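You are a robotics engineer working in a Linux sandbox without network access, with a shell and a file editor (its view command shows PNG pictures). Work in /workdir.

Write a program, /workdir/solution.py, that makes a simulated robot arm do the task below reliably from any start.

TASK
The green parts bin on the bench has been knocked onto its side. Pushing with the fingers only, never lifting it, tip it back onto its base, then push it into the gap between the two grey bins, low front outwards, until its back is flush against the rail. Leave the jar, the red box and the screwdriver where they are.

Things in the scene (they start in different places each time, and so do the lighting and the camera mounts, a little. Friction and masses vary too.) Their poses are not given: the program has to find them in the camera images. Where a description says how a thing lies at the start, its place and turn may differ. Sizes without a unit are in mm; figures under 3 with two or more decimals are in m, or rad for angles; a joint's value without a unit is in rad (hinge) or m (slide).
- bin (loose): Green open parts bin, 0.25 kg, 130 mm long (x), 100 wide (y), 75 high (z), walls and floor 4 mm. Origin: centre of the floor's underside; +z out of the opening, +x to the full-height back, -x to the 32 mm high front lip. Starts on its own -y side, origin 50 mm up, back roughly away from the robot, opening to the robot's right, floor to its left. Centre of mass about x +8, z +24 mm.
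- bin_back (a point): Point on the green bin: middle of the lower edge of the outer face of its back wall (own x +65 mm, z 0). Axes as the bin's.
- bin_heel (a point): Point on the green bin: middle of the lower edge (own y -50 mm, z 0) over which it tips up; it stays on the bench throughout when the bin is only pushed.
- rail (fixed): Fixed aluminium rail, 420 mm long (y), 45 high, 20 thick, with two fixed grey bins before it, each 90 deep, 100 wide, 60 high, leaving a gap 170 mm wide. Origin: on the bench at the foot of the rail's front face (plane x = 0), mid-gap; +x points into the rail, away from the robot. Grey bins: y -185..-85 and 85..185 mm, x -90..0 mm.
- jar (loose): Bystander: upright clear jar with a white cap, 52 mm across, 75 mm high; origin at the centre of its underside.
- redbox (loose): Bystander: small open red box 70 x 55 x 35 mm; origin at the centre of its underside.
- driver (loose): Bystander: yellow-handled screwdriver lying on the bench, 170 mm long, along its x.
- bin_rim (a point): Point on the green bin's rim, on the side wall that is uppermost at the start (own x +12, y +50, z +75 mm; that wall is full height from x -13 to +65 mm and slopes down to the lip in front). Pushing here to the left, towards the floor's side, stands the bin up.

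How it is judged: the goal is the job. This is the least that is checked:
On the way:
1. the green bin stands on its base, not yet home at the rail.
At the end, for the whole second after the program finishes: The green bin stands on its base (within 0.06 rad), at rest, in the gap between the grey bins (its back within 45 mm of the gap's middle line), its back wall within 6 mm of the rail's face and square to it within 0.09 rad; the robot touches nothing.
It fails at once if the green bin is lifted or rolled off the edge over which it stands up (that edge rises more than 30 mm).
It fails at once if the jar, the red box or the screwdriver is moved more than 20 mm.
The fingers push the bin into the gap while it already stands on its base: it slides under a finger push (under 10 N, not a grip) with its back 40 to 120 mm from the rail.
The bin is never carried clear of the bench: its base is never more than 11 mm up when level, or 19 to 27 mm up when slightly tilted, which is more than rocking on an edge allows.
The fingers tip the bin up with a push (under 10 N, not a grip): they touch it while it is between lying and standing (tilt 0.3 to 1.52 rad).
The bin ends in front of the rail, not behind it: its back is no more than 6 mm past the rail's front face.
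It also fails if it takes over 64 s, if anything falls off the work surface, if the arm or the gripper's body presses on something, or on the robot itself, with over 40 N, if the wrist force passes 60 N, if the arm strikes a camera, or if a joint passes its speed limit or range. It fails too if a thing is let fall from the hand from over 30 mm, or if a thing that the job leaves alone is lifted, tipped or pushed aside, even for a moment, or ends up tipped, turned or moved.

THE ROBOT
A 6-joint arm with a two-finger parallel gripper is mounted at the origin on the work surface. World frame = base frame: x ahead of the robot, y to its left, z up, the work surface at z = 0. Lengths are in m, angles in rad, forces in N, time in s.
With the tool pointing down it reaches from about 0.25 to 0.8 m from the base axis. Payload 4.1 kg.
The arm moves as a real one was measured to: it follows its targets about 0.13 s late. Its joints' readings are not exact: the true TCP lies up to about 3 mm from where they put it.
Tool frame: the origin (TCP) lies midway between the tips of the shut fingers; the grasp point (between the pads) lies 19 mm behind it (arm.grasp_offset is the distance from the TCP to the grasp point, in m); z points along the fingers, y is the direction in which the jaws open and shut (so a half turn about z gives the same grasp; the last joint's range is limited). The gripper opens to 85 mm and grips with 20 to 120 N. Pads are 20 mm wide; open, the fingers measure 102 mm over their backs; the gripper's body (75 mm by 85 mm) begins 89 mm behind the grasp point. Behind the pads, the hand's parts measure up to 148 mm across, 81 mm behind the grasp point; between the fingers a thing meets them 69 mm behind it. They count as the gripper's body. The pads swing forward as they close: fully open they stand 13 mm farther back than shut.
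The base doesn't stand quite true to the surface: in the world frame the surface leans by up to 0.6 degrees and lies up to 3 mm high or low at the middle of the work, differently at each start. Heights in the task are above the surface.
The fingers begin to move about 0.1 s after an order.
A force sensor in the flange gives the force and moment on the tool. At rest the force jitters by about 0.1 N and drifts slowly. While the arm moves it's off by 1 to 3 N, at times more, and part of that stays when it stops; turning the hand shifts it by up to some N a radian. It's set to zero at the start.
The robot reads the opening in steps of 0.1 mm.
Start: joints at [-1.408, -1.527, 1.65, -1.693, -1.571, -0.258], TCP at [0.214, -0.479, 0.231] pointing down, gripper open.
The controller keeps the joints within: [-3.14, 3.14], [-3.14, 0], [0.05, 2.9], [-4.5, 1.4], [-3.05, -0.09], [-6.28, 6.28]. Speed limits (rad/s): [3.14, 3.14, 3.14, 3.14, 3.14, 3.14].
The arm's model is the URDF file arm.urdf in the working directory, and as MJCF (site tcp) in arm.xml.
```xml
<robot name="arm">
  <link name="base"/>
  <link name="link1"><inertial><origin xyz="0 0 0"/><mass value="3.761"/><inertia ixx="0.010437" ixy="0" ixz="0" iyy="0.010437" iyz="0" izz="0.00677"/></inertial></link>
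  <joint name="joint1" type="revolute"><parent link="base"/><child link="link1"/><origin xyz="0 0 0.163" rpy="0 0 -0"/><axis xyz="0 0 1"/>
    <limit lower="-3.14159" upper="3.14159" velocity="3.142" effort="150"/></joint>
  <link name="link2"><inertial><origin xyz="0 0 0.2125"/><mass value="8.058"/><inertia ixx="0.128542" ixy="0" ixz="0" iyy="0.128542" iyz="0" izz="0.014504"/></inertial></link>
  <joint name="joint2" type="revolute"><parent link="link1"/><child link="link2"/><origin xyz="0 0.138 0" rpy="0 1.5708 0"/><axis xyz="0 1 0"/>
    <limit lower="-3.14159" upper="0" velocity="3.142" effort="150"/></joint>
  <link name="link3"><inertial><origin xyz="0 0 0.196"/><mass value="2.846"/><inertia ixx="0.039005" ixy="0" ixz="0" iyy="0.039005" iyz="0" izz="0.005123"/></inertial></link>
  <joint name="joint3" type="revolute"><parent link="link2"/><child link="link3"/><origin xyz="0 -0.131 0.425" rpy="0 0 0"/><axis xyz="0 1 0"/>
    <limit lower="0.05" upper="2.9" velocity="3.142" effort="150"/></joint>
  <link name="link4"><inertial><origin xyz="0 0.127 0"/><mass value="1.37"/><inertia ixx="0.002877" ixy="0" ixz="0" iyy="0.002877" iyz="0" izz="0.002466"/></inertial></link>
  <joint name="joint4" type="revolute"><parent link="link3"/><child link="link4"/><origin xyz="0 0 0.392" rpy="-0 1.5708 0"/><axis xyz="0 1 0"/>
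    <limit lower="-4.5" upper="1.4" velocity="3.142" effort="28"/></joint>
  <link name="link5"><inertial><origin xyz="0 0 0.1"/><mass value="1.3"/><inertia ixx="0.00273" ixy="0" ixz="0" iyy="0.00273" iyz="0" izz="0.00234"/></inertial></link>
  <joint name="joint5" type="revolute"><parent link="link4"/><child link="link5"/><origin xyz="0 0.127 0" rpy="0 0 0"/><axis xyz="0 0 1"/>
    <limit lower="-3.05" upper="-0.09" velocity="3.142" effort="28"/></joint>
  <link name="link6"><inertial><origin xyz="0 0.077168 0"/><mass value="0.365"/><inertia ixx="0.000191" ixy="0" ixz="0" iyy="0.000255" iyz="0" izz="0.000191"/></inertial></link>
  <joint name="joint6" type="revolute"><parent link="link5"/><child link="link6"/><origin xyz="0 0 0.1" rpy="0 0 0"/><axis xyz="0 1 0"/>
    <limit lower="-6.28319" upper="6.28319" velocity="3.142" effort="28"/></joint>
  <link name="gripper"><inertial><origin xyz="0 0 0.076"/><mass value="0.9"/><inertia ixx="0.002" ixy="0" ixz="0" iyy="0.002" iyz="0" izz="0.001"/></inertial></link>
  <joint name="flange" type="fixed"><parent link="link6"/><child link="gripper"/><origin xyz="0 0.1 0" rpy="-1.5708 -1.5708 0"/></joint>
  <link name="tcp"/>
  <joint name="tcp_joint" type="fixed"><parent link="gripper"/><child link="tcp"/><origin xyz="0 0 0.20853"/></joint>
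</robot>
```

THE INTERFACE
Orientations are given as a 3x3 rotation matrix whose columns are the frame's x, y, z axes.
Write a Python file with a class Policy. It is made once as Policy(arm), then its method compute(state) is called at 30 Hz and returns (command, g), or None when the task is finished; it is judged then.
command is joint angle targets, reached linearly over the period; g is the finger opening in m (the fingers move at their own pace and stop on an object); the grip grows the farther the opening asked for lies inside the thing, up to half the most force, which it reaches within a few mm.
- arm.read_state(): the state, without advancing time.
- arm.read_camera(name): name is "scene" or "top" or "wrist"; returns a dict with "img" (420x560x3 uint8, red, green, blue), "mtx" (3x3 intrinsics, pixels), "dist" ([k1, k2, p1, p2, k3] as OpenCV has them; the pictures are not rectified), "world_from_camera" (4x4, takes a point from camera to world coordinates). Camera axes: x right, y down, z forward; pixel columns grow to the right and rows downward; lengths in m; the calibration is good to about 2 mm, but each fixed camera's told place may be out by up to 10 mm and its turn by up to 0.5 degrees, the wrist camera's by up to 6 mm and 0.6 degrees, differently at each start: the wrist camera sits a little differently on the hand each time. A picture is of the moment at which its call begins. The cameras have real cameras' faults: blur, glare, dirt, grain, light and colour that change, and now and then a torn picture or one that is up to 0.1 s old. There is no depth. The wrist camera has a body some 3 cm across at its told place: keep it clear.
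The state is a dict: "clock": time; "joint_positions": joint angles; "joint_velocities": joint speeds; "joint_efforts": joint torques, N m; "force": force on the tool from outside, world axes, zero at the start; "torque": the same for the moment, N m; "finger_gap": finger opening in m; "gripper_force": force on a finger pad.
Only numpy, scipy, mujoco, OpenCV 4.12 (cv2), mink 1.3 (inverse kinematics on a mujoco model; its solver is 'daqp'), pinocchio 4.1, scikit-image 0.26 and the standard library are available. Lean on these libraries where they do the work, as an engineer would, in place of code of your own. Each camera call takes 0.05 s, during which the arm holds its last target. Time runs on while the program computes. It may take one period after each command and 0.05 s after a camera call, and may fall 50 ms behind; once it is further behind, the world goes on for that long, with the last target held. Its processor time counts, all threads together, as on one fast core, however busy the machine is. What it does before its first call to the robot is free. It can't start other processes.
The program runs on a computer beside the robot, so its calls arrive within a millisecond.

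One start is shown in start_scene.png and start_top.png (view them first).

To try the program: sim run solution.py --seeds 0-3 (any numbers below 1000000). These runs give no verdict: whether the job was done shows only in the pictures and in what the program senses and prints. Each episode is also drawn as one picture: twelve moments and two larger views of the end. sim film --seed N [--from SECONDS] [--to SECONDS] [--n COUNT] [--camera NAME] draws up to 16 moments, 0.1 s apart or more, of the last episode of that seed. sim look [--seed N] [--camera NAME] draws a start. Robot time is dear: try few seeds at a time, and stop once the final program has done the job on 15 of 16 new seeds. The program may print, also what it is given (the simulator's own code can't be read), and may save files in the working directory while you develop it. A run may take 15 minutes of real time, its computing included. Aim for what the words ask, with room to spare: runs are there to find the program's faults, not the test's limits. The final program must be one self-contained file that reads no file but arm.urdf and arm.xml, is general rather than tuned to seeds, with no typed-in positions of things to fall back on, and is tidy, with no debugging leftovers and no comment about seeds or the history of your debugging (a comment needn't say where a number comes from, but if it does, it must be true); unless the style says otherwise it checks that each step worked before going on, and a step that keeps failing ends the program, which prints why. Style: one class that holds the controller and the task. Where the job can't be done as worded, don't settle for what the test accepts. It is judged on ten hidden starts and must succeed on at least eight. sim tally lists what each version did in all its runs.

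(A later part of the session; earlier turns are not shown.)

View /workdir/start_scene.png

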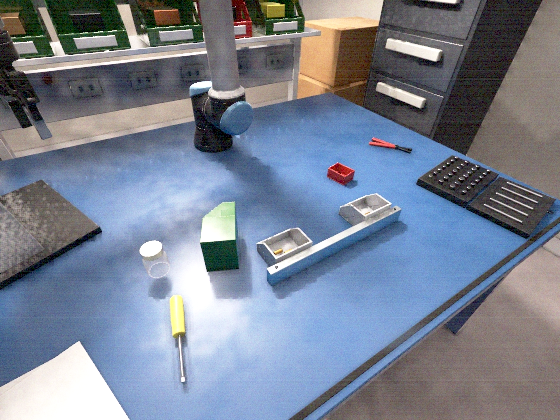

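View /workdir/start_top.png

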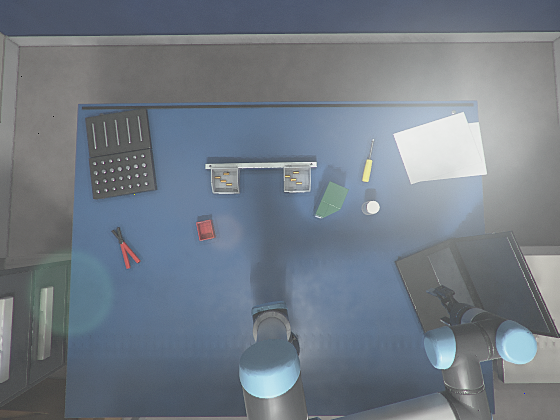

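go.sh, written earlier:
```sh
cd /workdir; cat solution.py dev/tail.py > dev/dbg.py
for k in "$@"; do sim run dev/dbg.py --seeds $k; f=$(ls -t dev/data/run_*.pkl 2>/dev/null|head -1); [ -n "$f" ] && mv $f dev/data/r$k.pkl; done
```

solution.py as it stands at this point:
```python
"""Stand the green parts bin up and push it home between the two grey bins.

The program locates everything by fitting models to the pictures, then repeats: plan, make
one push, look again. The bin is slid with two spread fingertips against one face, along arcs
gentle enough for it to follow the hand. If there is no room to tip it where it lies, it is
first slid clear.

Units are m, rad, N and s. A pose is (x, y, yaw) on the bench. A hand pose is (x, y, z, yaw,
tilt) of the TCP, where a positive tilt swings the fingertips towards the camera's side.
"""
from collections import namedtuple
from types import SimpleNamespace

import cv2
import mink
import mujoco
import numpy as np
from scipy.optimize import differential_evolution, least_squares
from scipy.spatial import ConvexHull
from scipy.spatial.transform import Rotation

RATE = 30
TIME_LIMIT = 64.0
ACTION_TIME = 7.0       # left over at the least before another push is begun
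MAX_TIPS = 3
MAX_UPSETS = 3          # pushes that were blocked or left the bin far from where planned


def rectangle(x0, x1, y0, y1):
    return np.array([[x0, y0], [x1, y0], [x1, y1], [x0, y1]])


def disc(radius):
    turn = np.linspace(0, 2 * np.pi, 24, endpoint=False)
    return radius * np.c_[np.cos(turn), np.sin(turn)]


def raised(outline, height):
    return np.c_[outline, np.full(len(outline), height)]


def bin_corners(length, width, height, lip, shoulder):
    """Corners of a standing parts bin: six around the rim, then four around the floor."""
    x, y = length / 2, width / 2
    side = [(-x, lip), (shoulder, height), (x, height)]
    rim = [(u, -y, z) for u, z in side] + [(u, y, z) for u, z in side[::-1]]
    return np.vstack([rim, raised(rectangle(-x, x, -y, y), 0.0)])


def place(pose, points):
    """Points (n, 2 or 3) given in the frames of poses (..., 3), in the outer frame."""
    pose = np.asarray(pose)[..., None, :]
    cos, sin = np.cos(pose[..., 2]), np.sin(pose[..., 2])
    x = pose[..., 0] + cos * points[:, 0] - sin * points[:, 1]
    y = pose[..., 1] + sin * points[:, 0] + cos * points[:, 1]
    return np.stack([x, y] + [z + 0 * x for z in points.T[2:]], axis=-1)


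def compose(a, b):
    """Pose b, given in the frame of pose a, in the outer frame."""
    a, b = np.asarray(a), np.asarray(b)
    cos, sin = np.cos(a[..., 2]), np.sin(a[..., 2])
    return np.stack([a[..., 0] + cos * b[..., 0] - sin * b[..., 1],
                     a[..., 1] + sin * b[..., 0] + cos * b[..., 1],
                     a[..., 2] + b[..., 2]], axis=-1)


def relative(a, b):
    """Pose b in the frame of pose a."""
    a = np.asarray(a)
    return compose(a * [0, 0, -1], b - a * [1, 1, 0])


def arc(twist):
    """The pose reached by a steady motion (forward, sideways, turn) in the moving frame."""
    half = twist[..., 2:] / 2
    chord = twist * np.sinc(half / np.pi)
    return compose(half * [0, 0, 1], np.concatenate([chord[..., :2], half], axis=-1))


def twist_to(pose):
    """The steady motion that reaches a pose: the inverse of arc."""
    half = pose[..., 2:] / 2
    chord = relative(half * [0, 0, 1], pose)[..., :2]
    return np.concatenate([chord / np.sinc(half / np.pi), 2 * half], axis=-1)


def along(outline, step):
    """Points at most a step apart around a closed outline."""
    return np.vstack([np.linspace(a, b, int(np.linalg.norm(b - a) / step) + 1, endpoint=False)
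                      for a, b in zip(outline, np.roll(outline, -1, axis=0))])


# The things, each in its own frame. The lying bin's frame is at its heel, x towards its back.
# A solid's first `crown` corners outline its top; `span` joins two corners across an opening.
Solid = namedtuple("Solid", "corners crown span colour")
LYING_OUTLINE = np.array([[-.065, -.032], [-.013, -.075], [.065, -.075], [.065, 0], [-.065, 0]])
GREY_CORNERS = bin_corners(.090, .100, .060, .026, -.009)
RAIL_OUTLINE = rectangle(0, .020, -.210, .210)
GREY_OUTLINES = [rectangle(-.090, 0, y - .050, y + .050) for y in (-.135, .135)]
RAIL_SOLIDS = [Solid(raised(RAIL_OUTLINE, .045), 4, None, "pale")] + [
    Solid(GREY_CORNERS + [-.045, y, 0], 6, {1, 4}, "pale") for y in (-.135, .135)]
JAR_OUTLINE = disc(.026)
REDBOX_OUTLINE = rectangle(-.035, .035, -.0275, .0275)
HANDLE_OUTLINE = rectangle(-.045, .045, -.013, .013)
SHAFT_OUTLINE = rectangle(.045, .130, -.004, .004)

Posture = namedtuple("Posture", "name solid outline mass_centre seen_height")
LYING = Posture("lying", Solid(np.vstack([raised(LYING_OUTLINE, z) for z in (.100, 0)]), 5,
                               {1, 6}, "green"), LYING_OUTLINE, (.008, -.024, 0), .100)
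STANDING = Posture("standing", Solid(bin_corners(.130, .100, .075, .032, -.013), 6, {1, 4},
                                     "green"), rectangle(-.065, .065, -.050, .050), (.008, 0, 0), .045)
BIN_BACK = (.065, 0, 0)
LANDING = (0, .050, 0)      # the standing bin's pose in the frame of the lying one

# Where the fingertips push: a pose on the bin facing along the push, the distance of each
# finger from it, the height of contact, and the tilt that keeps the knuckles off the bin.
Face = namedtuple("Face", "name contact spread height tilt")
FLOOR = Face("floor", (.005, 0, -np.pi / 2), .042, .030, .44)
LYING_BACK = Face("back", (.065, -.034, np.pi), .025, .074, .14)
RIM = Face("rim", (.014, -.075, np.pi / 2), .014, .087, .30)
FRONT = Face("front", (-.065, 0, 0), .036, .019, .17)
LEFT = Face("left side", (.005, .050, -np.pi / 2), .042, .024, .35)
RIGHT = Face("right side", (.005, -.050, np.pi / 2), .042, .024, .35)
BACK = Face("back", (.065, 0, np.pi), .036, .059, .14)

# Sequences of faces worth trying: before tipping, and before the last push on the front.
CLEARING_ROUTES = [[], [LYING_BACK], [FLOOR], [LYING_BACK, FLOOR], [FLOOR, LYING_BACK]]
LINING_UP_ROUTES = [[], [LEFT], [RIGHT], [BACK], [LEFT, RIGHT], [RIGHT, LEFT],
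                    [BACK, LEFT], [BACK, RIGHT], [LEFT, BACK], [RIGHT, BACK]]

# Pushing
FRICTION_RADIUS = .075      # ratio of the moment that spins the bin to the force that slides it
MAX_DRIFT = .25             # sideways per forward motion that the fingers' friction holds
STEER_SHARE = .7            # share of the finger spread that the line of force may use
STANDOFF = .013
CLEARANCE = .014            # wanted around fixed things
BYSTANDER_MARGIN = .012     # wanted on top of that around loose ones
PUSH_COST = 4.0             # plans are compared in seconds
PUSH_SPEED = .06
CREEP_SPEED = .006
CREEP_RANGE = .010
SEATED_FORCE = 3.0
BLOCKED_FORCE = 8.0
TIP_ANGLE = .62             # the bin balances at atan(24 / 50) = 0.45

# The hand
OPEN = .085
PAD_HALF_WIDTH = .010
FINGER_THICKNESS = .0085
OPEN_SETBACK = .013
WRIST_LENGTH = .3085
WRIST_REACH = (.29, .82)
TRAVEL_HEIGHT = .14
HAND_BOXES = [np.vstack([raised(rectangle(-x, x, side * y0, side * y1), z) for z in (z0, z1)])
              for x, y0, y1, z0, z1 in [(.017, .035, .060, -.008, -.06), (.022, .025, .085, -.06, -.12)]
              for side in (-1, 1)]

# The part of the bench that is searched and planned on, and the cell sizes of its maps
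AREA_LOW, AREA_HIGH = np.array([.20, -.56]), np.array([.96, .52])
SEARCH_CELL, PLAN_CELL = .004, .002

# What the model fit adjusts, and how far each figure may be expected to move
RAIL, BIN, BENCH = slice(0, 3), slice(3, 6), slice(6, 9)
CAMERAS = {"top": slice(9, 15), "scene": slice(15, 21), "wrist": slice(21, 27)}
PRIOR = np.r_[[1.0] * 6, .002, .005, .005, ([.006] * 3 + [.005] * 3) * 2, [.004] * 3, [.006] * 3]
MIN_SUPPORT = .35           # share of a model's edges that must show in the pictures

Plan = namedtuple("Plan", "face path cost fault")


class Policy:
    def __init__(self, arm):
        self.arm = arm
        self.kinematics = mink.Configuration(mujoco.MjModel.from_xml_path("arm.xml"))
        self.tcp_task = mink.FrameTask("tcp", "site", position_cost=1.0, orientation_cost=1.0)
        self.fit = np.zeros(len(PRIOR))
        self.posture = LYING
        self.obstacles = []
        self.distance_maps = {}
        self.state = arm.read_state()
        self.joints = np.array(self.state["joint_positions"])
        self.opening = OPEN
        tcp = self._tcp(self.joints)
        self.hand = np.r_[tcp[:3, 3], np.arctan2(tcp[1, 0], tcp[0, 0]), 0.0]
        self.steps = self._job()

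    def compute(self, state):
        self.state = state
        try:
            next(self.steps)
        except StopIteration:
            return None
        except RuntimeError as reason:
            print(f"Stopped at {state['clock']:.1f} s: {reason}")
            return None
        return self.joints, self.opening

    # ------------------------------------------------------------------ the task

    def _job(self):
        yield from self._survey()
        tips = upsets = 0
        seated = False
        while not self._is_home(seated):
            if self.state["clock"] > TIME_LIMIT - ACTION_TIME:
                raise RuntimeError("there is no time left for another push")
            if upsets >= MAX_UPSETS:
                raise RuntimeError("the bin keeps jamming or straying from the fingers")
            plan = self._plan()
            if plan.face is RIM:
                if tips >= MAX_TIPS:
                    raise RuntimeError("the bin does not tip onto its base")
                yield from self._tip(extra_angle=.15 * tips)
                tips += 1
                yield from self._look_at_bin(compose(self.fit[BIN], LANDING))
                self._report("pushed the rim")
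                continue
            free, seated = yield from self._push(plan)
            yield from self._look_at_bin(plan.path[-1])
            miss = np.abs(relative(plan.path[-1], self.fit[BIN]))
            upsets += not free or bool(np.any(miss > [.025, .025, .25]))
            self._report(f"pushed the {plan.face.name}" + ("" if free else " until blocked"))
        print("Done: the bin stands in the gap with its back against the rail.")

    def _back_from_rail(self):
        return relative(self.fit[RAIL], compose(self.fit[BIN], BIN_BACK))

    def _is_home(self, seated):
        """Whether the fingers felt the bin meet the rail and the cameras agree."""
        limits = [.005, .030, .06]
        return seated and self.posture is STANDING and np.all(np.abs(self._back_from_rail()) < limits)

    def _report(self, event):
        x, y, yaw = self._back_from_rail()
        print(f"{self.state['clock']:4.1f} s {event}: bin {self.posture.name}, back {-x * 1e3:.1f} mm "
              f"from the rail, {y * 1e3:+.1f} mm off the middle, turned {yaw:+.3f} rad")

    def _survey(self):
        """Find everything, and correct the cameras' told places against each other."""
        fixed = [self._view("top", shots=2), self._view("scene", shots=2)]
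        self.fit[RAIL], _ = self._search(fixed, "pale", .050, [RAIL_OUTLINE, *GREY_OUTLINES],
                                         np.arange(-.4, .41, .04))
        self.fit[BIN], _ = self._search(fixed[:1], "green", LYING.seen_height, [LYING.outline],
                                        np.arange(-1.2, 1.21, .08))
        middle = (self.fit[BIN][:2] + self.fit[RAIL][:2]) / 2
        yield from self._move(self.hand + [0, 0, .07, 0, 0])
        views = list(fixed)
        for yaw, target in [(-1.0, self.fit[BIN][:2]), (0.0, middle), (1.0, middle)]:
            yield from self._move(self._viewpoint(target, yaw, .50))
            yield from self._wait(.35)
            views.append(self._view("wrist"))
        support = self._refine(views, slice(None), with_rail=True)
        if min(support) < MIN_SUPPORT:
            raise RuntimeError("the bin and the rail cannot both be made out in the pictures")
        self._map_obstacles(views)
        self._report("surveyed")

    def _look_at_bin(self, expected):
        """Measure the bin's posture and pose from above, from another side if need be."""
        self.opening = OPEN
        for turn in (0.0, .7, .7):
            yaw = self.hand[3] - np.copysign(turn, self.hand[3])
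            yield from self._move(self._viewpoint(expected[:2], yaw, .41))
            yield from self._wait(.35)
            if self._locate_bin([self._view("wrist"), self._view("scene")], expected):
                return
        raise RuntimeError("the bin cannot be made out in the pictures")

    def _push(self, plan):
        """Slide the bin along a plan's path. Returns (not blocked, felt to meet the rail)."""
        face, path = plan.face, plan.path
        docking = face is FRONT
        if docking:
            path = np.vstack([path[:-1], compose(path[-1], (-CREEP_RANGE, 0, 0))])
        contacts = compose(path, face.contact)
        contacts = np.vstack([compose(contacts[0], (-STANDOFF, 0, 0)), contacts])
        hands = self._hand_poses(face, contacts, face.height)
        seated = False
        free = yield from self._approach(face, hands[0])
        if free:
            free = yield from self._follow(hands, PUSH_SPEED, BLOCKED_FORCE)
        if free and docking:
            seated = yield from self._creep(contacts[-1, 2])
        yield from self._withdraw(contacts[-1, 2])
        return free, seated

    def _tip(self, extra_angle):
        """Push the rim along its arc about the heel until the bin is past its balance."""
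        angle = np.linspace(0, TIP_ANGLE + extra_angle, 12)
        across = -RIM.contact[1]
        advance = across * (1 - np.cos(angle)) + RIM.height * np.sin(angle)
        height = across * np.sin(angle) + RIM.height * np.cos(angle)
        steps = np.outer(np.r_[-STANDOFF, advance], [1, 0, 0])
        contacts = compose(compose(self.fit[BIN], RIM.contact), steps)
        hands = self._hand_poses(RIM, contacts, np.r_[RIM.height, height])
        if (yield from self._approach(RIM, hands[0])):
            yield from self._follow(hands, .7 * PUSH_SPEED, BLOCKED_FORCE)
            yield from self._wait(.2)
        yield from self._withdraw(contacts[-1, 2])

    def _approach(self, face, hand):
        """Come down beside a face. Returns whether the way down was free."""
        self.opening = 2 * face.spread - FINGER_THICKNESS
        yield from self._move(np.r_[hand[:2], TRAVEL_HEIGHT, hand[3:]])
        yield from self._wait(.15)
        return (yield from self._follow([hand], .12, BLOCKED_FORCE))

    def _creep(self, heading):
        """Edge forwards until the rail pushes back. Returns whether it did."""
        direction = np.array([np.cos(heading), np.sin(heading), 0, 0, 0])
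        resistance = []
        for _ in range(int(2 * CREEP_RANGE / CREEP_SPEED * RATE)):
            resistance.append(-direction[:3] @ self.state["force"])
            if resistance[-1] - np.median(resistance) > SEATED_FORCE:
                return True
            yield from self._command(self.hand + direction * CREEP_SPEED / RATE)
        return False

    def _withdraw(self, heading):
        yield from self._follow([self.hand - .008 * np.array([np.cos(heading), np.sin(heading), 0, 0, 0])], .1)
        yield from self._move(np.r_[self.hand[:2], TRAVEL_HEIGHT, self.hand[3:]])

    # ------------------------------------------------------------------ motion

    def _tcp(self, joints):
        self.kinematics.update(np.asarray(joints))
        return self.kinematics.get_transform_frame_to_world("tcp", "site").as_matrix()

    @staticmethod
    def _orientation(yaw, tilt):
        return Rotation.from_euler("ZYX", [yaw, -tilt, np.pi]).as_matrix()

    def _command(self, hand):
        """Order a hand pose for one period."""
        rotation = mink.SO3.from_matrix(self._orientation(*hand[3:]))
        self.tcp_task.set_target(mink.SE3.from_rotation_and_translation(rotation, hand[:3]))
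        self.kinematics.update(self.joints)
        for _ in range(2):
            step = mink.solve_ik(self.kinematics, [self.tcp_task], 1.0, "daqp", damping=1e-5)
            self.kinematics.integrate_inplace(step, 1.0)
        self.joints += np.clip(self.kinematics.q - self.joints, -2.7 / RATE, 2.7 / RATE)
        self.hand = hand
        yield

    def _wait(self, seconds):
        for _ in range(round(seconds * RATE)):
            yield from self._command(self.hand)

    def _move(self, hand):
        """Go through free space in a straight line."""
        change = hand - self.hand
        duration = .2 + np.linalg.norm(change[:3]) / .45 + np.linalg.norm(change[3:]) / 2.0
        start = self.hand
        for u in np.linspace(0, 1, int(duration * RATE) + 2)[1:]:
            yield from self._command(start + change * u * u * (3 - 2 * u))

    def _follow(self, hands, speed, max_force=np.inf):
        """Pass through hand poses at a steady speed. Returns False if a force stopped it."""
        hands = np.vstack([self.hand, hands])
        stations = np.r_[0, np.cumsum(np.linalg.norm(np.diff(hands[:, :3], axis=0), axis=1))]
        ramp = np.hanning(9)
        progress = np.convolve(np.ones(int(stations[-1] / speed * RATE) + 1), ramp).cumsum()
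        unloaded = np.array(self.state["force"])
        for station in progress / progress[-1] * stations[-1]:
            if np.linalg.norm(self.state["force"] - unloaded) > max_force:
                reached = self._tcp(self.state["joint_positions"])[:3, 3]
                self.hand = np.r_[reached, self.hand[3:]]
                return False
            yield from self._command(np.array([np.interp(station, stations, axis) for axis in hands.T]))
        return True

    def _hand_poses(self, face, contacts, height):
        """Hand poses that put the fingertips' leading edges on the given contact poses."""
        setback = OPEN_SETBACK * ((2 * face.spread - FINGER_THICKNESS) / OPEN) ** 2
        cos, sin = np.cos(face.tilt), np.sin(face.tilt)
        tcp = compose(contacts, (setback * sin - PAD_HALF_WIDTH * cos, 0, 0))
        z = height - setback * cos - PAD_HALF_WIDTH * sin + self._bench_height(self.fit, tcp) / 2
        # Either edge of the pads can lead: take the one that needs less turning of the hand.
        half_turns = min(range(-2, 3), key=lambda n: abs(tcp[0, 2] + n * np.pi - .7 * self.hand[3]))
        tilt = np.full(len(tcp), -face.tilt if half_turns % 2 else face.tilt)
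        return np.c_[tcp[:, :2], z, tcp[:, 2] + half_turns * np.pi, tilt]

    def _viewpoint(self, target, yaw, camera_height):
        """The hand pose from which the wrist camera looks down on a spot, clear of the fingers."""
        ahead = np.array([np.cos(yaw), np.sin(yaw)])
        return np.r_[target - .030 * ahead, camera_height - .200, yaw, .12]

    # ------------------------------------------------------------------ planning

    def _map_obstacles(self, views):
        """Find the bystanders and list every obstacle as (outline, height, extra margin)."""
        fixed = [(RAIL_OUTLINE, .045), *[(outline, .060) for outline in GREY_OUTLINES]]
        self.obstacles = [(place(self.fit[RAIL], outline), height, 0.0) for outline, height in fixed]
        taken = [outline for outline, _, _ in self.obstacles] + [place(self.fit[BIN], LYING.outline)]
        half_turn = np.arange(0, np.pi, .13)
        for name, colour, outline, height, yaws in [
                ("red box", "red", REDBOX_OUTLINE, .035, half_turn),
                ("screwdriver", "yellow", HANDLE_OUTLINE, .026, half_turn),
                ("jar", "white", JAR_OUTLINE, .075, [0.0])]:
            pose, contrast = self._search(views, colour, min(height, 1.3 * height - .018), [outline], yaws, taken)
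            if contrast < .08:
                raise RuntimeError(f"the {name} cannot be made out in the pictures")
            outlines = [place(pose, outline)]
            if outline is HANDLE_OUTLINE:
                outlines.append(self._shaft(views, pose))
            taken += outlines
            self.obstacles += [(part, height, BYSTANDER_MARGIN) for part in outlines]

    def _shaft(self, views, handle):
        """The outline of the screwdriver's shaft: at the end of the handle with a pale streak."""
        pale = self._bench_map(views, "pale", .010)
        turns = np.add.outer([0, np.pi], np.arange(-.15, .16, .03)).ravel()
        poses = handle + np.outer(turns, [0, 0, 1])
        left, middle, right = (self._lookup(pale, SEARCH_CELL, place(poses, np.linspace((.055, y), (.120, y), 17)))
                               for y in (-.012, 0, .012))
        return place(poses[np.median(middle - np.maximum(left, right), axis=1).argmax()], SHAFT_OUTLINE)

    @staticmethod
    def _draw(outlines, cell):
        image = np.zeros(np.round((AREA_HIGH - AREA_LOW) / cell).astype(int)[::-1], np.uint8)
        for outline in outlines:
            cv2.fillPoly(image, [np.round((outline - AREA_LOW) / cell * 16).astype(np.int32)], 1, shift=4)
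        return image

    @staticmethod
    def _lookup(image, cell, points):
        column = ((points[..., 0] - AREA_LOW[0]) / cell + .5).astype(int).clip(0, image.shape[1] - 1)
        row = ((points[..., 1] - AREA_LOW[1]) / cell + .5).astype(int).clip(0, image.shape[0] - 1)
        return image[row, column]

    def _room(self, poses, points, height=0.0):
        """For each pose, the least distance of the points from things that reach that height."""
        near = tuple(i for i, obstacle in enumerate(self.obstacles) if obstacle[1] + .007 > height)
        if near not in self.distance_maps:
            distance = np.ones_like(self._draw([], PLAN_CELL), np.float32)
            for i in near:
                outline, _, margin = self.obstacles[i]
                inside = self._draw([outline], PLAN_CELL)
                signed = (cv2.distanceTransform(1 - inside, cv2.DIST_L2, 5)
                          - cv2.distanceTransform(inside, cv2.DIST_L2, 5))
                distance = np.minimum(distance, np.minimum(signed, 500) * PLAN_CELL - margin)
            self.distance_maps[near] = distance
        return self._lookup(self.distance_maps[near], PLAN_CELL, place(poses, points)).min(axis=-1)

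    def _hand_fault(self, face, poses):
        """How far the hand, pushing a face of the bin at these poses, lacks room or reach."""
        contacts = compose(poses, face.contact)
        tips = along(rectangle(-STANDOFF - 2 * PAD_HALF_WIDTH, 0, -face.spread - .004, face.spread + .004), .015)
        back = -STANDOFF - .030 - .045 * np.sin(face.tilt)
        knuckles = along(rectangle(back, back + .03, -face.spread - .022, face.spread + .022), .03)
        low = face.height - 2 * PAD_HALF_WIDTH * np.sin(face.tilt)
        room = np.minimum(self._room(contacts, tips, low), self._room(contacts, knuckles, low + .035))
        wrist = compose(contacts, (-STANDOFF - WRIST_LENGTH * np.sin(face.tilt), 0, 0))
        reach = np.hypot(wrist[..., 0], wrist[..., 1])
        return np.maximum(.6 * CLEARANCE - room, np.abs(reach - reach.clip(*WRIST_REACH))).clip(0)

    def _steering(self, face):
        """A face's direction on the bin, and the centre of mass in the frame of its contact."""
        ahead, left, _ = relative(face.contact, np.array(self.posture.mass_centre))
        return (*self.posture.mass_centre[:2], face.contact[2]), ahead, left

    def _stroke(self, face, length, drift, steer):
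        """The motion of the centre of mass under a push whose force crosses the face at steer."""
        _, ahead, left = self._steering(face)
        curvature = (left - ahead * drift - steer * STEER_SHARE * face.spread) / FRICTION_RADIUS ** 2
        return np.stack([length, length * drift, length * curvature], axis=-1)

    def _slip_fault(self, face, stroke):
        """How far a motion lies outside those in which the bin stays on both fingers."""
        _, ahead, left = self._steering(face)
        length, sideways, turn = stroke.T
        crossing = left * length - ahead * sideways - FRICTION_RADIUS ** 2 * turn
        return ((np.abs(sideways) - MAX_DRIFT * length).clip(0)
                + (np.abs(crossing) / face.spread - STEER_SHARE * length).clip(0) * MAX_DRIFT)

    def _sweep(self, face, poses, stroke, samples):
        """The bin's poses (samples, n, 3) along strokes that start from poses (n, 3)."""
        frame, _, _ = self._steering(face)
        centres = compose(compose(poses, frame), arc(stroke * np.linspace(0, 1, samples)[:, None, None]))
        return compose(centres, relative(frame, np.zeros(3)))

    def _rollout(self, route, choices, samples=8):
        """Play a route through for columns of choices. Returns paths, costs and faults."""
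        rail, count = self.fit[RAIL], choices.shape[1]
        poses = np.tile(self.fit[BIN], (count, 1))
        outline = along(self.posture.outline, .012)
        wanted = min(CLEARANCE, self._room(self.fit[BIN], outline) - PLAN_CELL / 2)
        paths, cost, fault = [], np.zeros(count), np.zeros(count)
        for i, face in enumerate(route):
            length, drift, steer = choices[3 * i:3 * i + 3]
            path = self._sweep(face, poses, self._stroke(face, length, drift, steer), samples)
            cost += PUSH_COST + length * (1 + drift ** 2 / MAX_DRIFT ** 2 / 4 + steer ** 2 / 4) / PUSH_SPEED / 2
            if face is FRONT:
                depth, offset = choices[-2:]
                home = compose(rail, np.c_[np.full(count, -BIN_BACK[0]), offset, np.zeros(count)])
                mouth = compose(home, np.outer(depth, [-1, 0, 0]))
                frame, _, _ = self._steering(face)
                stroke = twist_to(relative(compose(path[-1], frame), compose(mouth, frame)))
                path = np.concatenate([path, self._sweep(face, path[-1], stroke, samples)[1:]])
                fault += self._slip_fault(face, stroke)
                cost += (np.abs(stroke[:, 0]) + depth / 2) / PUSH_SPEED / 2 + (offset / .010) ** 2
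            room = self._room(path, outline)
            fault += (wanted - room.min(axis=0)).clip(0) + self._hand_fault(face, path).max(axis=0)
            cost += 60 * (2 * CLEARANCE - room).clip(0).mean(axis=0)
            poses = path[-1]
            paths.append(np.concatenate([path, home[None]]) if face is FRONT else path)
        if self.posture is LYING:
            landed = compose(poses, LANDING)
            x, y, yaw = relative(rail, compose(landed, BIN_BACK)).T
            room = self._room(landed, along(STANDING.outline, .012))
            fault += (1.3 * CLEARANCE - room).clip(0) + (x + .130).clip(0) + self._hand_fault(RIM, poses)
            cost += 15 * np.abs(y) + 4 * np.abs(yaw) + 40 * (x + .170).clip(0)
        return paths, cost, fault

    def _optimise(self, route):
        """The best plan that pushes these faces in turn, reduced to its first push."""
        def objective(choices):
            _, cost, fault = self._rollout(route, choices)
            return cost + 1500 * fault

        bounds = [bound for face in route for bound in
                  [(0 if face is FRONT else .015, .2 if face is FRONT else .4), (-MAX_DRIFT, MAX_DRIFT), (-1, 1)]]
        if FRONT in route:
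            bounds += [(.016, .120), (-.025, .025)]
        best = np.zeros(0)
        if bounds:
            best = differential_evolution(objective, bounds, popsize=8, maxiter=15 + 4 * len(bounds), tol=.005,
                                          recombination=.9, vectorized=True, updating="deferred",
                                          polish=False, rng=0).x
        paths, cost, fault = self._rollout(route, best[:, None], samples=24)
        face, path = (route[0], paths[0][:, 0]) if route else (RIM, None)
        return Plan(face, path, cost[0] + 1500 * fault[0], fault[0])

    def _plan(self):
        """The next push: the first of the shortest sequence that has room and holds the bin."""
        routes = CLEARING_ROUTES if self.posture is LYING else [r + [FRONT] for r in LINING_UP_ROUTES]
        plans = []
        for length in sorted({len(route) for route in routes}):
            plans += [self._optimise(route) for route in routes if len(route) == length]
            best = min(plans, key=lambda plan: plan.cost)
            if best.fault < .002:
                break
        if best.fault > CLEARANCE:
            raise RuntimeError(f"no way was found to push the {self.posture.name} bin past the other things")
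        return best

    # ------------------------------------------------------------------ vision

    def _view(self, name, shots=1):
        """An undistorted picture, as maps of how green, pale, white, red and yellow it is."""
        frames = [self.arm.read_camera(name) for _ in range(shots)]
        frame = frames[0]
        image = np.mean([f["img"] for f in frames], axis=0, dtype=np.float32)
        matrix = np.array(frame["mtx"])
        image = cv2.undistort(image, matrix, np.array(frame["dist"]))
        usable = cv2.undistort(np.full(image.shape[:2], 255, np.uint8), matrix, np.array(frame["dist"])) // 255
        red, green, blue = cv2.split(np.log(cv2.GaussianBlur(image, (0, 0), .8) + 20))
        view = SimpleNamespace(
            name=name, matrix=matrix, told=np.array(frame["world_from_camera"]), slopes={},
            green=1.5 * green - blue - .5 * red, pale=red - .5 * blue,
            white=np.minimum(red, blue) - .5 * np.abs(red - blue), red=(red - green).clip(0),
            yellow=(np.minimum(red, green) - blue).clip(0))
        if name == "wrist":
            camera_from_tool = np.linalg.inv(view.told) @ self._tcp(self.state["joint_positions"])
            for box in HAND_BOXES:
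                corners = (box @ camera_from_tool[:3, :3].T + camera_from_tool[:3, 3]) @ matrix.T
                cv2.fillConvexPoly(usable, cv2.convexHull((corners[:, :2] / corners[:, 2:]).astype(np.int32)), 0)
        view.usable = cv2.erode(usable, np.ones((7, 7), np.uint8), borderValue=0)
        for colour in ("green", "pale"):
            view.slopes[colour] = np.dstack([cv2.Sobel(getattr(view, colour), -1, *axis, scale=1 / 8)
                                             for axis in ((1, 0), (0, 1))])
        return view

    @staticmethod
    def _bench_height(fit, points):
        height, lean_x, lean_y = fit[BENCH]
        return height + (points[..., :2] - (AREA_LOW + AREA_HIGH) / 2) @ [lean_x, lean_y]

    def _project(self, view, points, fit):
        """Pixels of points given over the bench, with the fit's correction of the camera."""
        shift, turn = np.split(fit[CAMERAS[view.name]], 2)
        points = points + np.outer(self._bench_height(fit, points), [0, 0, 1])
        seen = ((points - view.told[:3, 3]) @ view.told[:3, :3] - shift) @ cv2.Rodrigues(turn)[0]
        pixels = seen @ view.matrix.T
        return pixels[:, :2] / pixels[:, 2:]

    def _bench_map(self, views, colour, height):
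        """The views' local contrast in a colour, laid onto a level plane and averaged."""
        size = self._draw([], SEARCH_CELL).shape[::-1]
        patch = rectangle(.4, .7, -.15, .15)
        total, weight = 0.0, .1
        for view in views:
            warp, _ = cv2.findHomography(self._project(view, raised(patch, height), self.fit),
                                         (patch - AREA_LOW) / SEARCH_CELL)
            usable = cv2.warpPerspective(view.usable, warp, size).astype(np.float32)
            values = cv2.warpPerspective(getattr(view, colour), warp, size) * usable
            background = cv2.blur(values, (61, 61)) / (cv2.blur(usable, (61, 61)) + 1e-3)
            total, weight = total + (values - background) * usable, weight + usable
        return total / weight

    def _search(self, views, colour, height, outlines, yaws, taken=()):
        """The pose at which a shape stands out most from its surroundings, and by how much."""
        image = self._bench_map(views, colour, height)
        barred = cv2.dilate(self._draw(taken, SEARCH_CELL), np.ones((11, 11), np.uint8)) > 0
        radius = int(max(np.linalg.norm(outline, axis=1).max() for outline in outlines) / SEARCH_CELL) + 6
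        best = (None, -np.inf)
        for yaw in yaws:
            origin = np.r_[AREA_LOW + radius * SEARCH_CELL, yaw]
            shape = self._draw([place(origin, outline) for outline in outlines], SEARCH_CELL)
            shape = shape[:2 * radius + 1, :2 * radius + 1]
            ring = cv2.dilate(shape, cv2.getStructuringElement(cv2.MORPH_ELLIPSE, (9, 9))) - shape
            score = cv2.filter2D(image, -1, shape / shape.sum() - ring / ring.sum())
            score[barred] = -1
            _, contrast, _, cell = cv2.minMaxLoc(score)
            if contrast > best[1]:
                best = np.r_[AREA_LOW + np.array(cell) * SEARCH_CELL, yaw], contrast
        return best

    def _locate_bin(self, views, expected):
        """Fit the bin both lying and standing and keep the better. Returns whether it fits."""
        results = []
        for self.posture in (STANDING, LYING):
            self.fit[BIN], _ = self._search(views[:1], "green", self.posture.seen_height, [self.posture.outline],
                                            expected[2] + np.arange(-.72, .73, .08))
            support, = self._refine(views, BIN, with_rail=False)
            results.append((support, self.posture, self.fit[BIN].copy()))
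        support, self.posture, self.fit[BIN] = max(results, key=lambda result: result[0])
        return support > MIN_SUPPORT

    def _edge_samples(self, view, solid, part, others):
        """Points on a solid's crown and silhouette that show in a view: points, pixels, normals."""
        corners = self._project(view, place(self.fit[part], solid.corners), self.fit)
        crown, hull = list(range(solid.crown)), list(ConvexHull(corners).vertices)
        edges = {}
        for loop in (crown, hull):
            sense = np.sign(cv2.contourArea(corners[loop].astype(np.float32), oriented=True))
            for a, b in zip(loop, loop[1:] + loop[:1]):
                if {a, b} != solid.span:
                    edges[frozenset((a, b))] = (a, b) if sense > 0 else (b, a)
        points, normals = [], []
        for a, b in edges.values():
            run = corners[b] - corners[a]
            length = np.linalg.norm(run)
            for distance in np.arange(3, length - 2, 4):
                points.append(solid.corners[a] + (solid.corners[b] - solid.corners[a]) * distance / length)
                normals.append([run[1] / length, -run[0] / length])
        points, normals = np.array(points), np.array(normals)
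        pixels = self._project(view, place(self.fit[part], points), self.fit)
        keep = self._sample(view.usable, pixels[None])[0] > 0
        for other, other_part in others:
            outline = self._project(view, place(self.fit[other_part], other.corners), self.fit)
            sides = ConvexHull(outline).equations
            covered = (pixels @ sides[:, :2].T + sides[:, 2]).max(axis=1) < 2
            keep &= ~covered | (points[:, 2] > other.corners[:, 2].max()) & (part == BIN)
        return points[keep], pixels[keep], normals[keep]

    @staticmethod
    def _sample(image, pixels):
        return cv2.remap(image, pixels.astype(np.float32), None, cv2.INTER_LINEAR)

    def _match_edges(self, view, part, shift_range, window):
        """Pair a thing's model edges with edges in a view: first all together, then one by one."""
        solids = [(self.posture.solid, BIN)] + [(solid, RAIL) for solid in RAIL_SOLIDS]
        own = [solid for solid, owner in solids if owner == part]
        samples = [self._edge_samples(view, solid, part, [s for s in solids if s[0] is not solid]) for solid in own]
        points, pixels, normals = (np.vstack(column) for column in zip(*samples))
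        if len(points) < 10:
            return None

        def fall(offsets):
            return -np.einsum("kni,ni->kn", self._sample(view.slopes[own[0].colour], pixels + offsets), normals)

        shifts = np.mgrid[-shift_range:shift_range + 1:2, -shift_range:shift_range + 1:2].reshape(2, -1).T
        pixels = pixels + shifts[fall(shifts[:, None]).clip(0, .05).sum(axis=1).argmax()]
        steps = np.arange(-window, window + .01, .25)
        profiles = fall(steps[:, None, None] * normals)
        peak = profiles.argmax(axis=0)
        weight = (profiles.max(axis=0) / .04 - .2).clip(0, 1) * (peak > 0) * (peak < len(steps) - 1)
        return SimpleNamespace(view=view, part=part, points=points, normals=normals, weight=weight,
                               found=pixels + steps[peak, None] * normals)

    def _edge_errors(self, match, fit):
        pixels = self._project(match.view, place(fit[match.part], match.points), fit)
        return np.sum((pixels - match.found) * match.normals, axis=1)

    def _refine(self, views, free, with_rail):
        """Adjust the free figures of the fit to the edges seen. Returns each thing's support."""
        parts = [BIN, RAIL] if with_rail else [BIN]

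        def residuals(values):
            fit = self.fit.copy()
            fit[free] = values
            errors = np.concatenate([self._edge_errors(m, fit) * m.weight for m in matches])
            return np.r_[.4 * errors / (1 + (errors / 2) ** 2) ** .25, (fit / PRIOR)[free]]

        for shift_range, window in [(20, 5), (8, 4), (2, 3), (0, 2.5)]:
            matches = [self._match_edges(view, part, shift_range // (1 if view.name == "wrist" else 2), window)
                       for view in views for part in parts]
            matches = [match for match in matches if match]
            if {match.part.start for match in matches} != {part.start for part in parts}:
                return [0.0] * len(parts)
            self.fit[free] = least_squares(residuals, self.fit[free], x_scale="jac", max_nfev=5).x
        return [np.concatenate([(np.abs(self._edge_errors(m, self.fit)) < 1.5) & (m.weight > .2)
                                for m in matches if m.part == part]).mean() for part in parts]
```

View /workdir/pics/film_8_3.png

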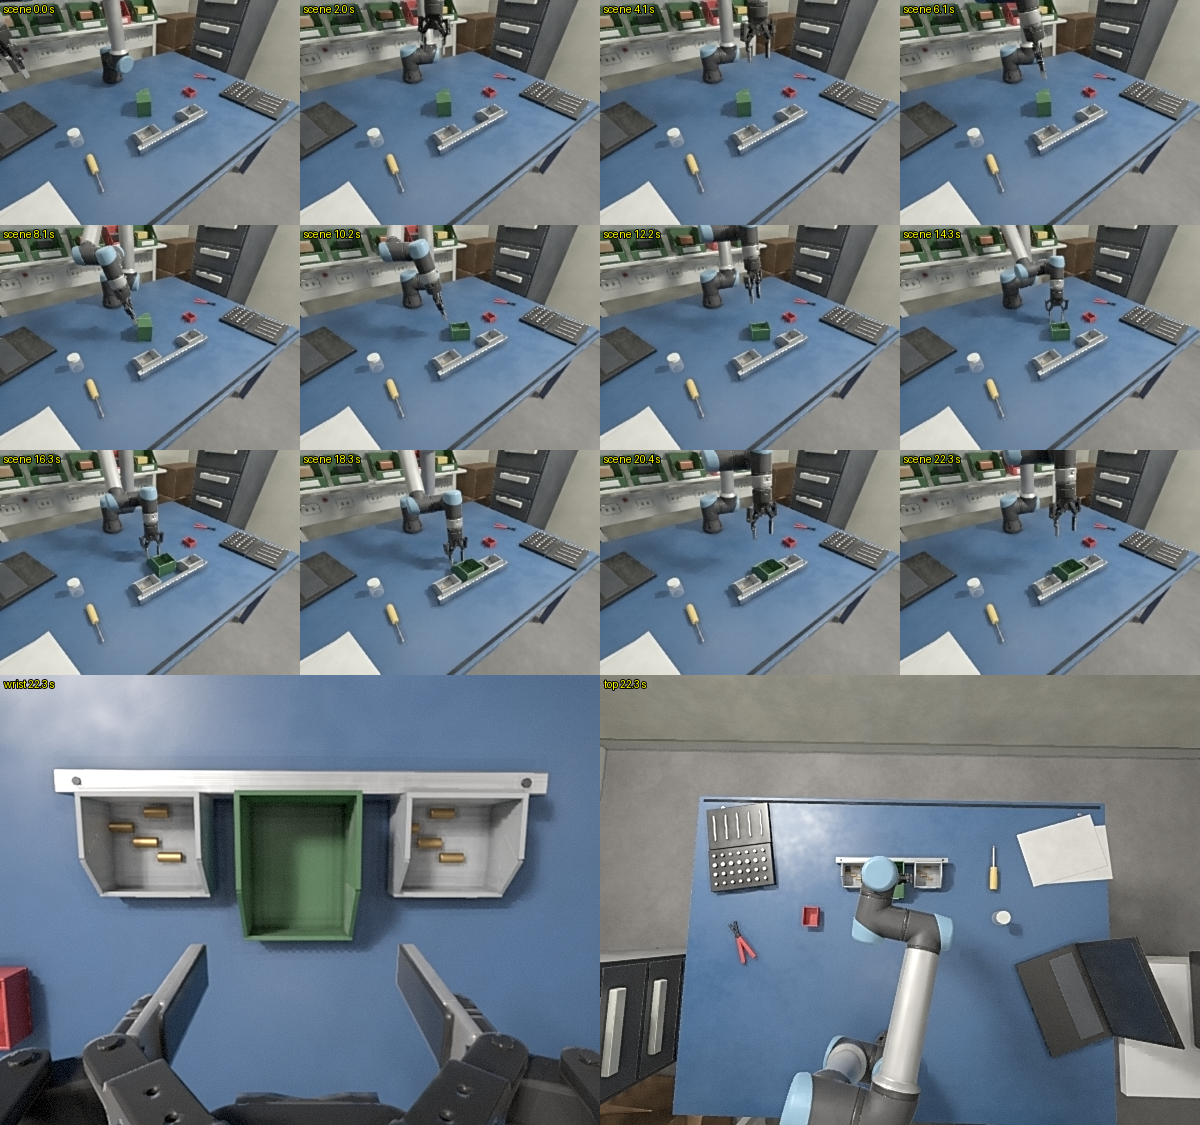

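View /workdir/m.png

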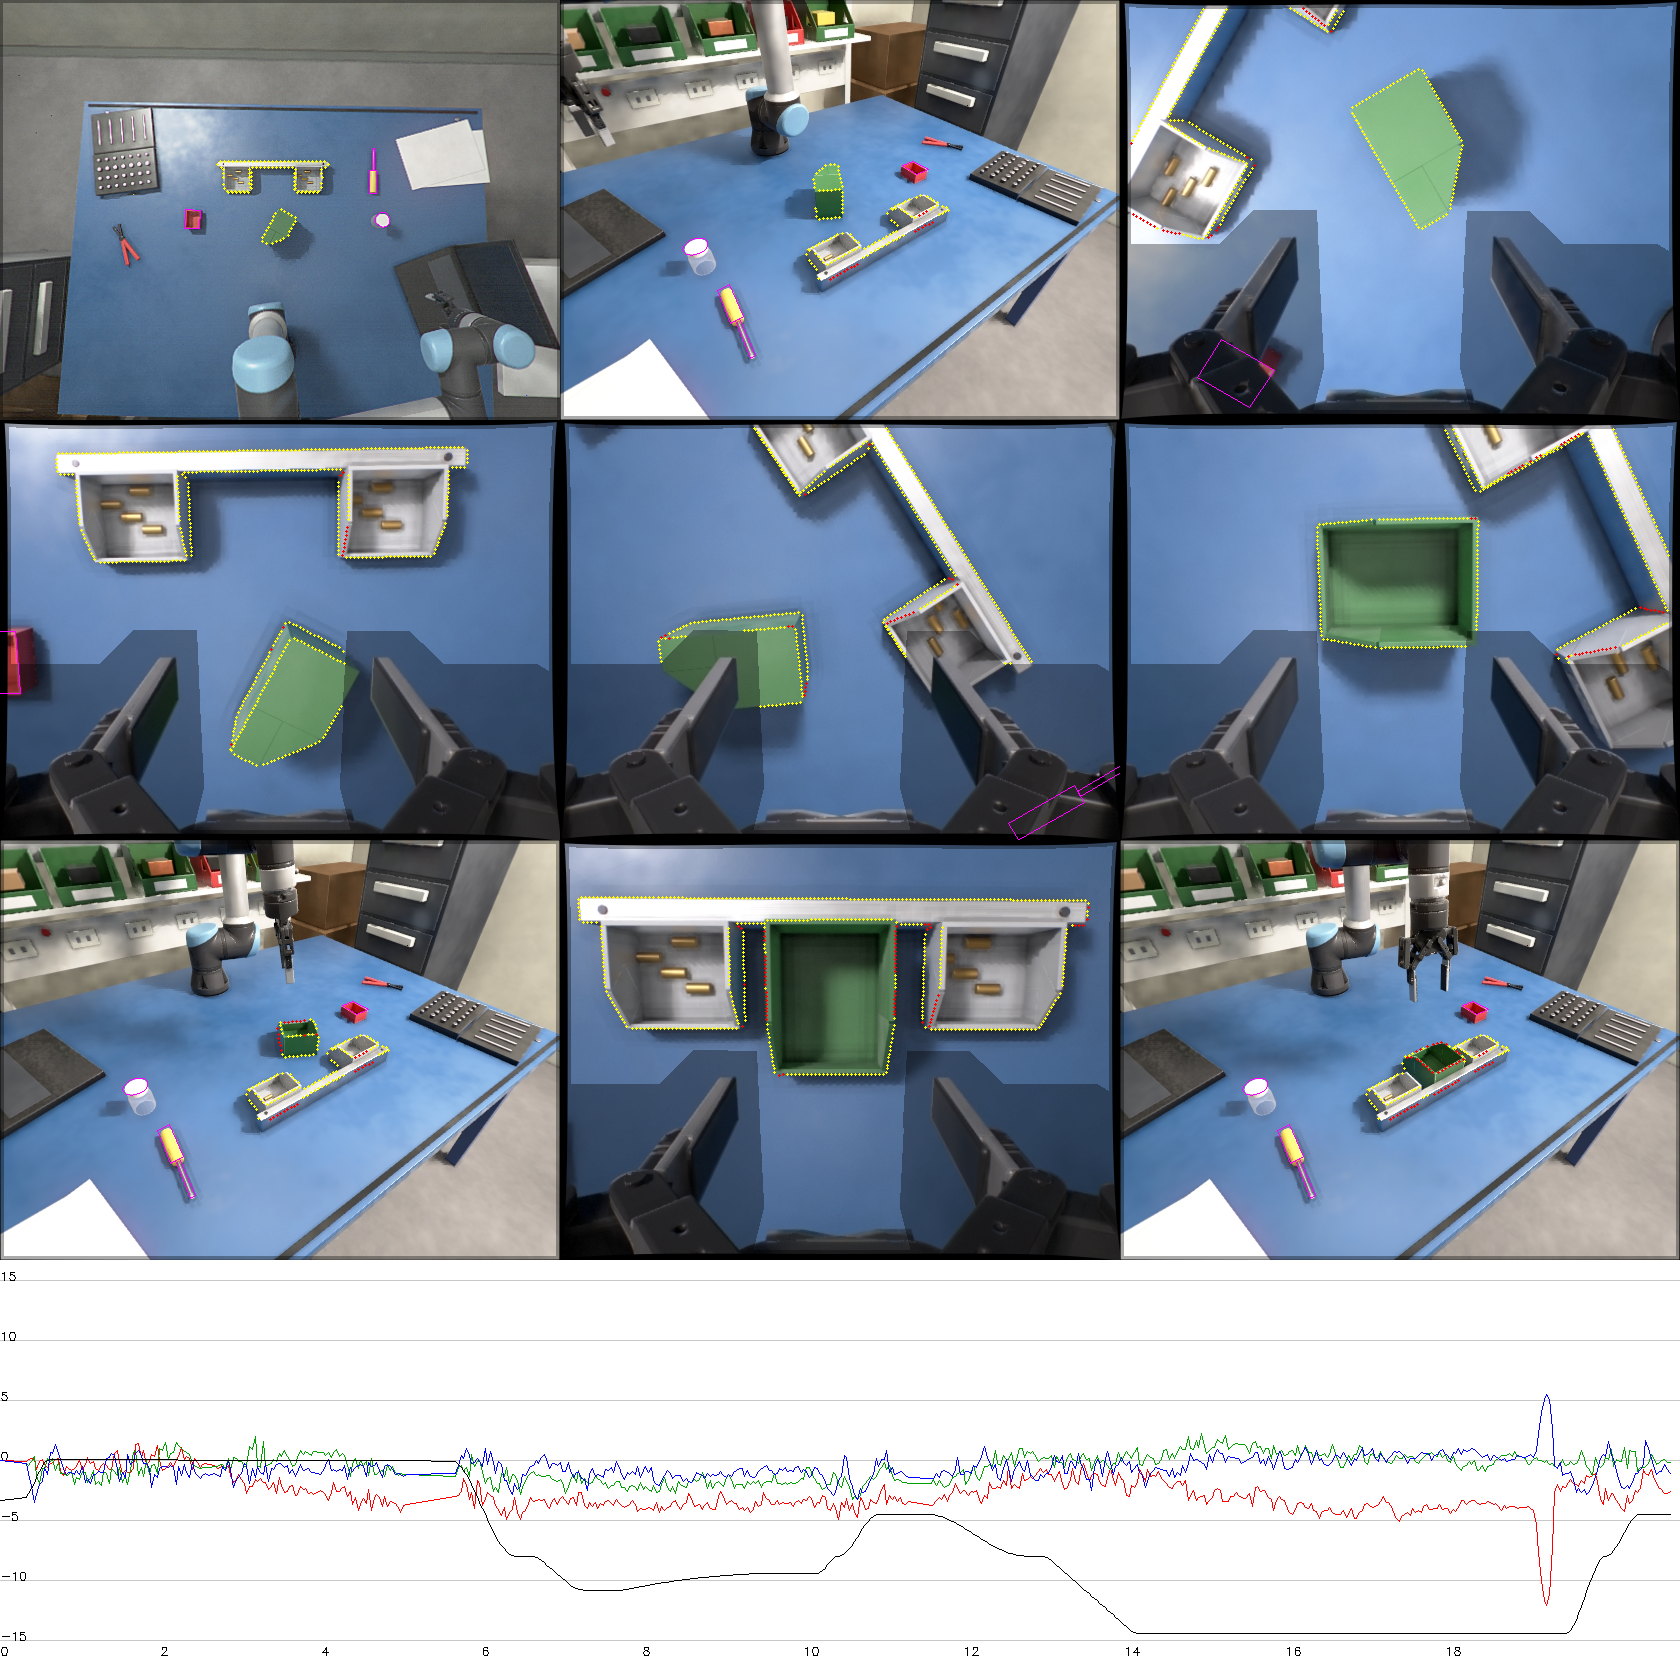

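```bash
cd /workdir; python - <<'E'
s=open('solution.py').read()
s=s.replace("CREEP_SPEED = .006\nCREEP_RANGE = .010\nSEATED_FORCE = 3.0","CREEP_SPEED = .0035\nCREEP_RANGE = .008\nSEATED_FORCE = 2.2")
s=s.replace('''        resistance = []
        for _ in range(int(2 * CREEP_RANGE / CREEP_SPEED * RATE)):
            resistance.append(-direction[:3] @ self.state["force"])
            if resistance[-1] - np.median(resistance) > SEATED_FORCE:
                return True
''','''        resistance = []
        yield from self._wait(.15)
        for _ in range(int(2 * CREEP_RANGE / CREEP_SPEED * RATE)):
            resistance.append(-direction[:3] @ self.state["force"])
            if resistance[-1] - np.median(resistance[-RATE:]) > SEATED_FORCE:
                yield from self._command(self.hand - .0015 * direction)
                return True
''')
open('solution.py','w').write(s)
E
bash dev/go.sh 1 12 23 24
```

```text
seed 1: ran (36.73 s, 1.74 s of it while the program computed)
  peaks (forces smoothed over 0.04 s; joint_speed as a share of its limit): {'wrist_N': 4.46, 'joint_speed': 0.68}
  printed:
          fit lying [0.98 0.92] [0.6851 0.049  0.1121 0.573  0.0759 0.3371]
          cal [-0.4, -2.1, 3.9, 3.9, -4.2, 0.8, 3.4, 3.9, -0.4, 2.3, -6.2, 0.9, 1.0, 1.0, -0.9, 0.8, -2.1, 0.2, 4.1, 4.5, -1.0]
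     5.2 s surveyed: bin lying, back 45.0 mm from the rail, +53.8 mm off the middle, turned +0.225 rad
          plan back 6.2 0.0 [0.4502 0.0303 0.1117]
          fit standing [0.41] [ 0.6851  0.049   0.1121  0.4611 -0.0181  0.1174]
          fit lying [0.94] [0.6851 0.049  0.1121 0.4517 0.0309 0.1163]
    12.5 s pushed the back: bin lying, back 169.0 mm from the rail, +8.3 mm off the middle, turned +0.004 rad
          plan rim 0.9 0.0 
          fit standing [0.91] [0.6851 0.049  0.1121 0.4468 0.0793 0.1288]
          fit lying [0.31] [0.6851 0.049  0.1121 0.4365 0.1188 0.1418]
    19.1 s pushed the rim: bin standing, back 168.4 mm from the rail, +57.8 mm off the middle, turned +0.017 rad
          plan left side 9.3 0.0 [0.4556 0.0357 0.0368]
          fit standing [0.91] [0.6851 0.049  0.1121 0.4553 0.0373 0.0412]
          fit lying [0.42] [0.6851 0.049  0.1121 0.4496 0.0637 0.046 ]
    24.7 s pushed the left side: bin standing, back 164.8 mm from the rail, +9.4 mm off the middle, turned -0.071 rad
          plan front 4.9 0.0 [0.6204 0.0423 0.1121]
          fit standing [0.92] [0.6851 0.049  0.1121 0.6203 0.0439 0.1189]
          fit lying [0.23] [0.6851 0.049  0.1121 0.6148 0.0636 0.7417]
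    35.2 s pushed the front: bin standing, back -0.0 mm from the rail, +2.6 mm off the middle, turned +0.007 rad
    Done: the bin stands in the gap with its back against the rail.
          peak {'': 12.5, 'back0': 12.7, 'rim1': 9.0, 'left side2': 7.1, 'front3': 9.1}
seed 1 drawn, picture: /workdir/pics/film_9_1.png
1 run
seed 12: ran (37.83 s, 1.68 s of it while the program computed)
  peaks (forces smoothed over 0.04 s; joint_speed as a share of its limit): {'wrist_N': 7.31, 'joint_speed': 0.72}
  printed:
          fit lying [0.95 0.94] [ 0.6441  0.1612 -0.0737  0.5197 -0.0512 -0.187 ]
          cal [0.7, 2.4, 1.8, 0.5, 0.4, 0.4, -0.6, 0.1, -2.2, 1.7, -6.2, 0.2, 3.3, 0.5, -4.0, -1.0, 1.8, 5.1, 4.8, 3.8, -6.0]
     5.0 s surveyed: bin lying, back 43.9 mm from the rail, -228.3 mm off the middle, turned -0.113 rad
          plan back 7.3 0.0 [ 0.3938 -0.0112 -0.0746]
          fit standing [0.57] [ 0.6441  0.1612 -0.0737  0.3943 -0.0636 -0.0677]
          fit lying [0.97] [ 0.6441  0.1612 -0.0737  0.3942 -0.0132 -0.0688]
    12.3 s pushed the back: bin lying, back 171.3 mm from the rail, -192.1 mm off the middle, turned +0.005 rad
          plan rim 2.2 0.0 
          fit standing [0.95] [ 0.6441  0.1612 -0.0737  0.3992  0.0358 -0.0578]
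          fit lying [0.41] [ 0.6441  0.1612 -0.0737  0.3961  0.0827 -0.0401]
    18.6 s pushed the rim: bin standing, back 170.0 mm from the rail, -142.1 mm off the middle, turned +0.016 rad
          plan right side 10.0 0.0 [ 0.4162  0.1664 -0.0322]
          fit standing [0.97] [ 0.6441  0.1612 -0.0737  0.4156  0.1673 -0.0261]
          fit lying [0.4] [ 0.6441  0.1612 -0.0737  0.4109  0.214  -0.0085]
    25.8 s pushed the right side: bin standing, back 163.4 mm from the rail, -7.6 mm off the middle, turned +0.048 rad
          plan front 4.9 0.0 [ 0.5793  0.166  -0.0737]
          fit standing [0.82] [ 0.6441  0.1612 -0.0737  0.5779  0.1658 -0.0712]
          fit lying [0.23] [ 0.6441  0.1612 -0.0737  0.5786  0.1982 -0.1587]
    36.3 s pushed the front: bin standing, back 1.4 mm from the rail, -0.2 mm off the middle, turned +0.003 rad
    Done: the bin stands in the gap with its back against the rail.
          peak {'': 3.4, 'back0': 3.8, 'rim1': 4.5, 'right side2': 4.8, 'front3': 8.2}
seed 12 drawn, picture: /workdir/pics/film_10_12.png
1 run
seed 23: ran (39.83 s, 1.72 s of it while the program computed)
  peaks (forces smoothed over 0.04 s; joint_speed as a share of its limit): {'wrist_N': 6.53, 'joint_speed': 0.79}
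  printed:
          fit lying [0.91 0.95] [ 0.6646  0.0923 -0.0943  0.5733  0.1371 -0.4096]
          cal [1.6, 1.1, 0.8, -6.4, 0.3, 0.9, -0.7, -4.6, -1.1, 2.3, 1.0, 0.1, -0.8, 0.8, -2.1, -1.5, -0.9, 5.7, 9.3, -3.9, -3.4]
     5.3 s surveyed: bin lying, back 33.4 mm from the rail, +15.8 mm off the middle, turned -0.315 rad
          plan back 7.7 0.0 [ 0.3938  0.1889 -0.0944]
          fit standing [0.57] [ 0.6646  0.0923 -0.0943  0.3907  0.1392 -0.0959]
          fit lying [0.96] [ 0.6646  0.0923 -0.0943  0.3925  0.1894 -0.0971]
    13.5 s pushed the back: bin lying, back 215.1 mm from the rail, +70.9 mm off the middle, turned -0.003 rad
          plan rim 1.8 0.0 
          fit standing [0.93] [ 0.6646  0.0923 -0.0943  0.3981  0.239  -0.0809]
          fit lying [0.4] [ 0.6646  0.0923 -0.0943  0.3921  0.2858 -0.0578]
    19.9 s pushed the rim: bin standing, back 214.1 mm from the rail, +121.9 mm off the middle, turned +0.013 rad
          plan left side 10.2 0.0 [ 0.3886  0.1568 -0.3387]
          fit standing [0.93] [ 0.6646  0.0923 -0.0943  0.3887  0.1592 -0.3393]
          fit lying [0.4] [ 0.6646  0.0923 -0.0943  0.3951  0.2056 -0.3146]
    26.6 s pushed the left side: bin standing, back 218.0 mm from the rail, +24.8 mm off the middle, turned -0.245 rad
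          plan front 5.4 0.0 [ 0.6     0.0993 -0.0943]
          fit standing [0.85] [ 0.6646  0.0923 -0.0943  0.5989  0.1003 -0.0974]
          fit lying [0.21] [ 0.6646  0.0923 -0.0943  0.5992  0.1204  0.4397]
    38.3 s pushed the front: bin standing, back 1.2 mm from the rail, +1.5 mm off the middle, turned -0.003 rad
    Done: the bin stands in the gap with its back against the rail.
          peak {'': 14.3, 'back0': 14.3, 'rim1': 16.3, 'left side2': 16.0, 'front3': 15.3}
seed 23 drawn, picture: /workdir/pics/film_11_23.png
1 run
seed 24: ran (30.37 s, 1.66 s of it while the program computed)
  peaks (forces smoothed over 0.04 s; joint_speed as a share of its limit): {'wrist_N': 7.86, 'joint_speed': 0.65}
  printed:
          fit lying [0.76 0.84] [ 0.6984  0.0913  0.0051  0.4516 -0.1188 -0.3481]
          cal [-0.0, 4.2, 3.3, 3.7, -4.0, 1.5, 3.3, 3.1, -0.1, 1.0, -2.6, -2.8, -0.6, 0.6, 0.1, 0.1, 4.6, 1.8, -0.6, 9.8, -3.1]
     4.9 s surveyed: bin lying, back 186.9 mm from the rail, -231.4 mm off the middle, turned -0.353 rad
          plan rim 4.2 0.0 
          fit standing [0.64] [ 0.6984  0.0913  0.0051  0.468  -0.0731 -0.3403]
          fit lying [0.43] [ 0.6984  0.0913  0.0051  0.4748 -0.028  -0.3397]
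    11.3 s pushed the rim: bin standing, back 170.1 mm from the rail, -185.2 mm off the middle, turned -0.345 rad
          plan right side 10.0 0.0 [0.5106 0.089  0.0031]
          fit standing [0.56] [ 0.6984  0.0913  0.0051  0.5152  0.0877 -0.0024]
          fit lying [0.43] [0.6984 0.0913 0.0051 0.5013 0.1328 0.002 ]
    19.2 s pushed the right side: bin standing, back 118.2 mm from the rail, -3.1 mm off the middle, turned -0.008 rad
          plan front 4.5 0.0 [0.6334 0.0904 0.0051]
          fit standing [0.74] [0.6984 0.0913 0.0051 0.6322 0.092  0.0174]
          fit lying [0.42] [ 0.6984  0.0913  0.0051  0.6253  0.1338 -0.0016]
    28.8 s pushed the front: bin standing, back 1.2 mm from the rail, +1.9 mm off the middle, turned +0.012 rad
    Done: the bin stands in the gap with its back against the rail.
          peak {'': 5.7, 'rim0': 7.3, 'right side1': 8.3, 'front2': 8.7}
seed 24 drawn, picture: /workdir/pics/film_12_24.png
1 run
```

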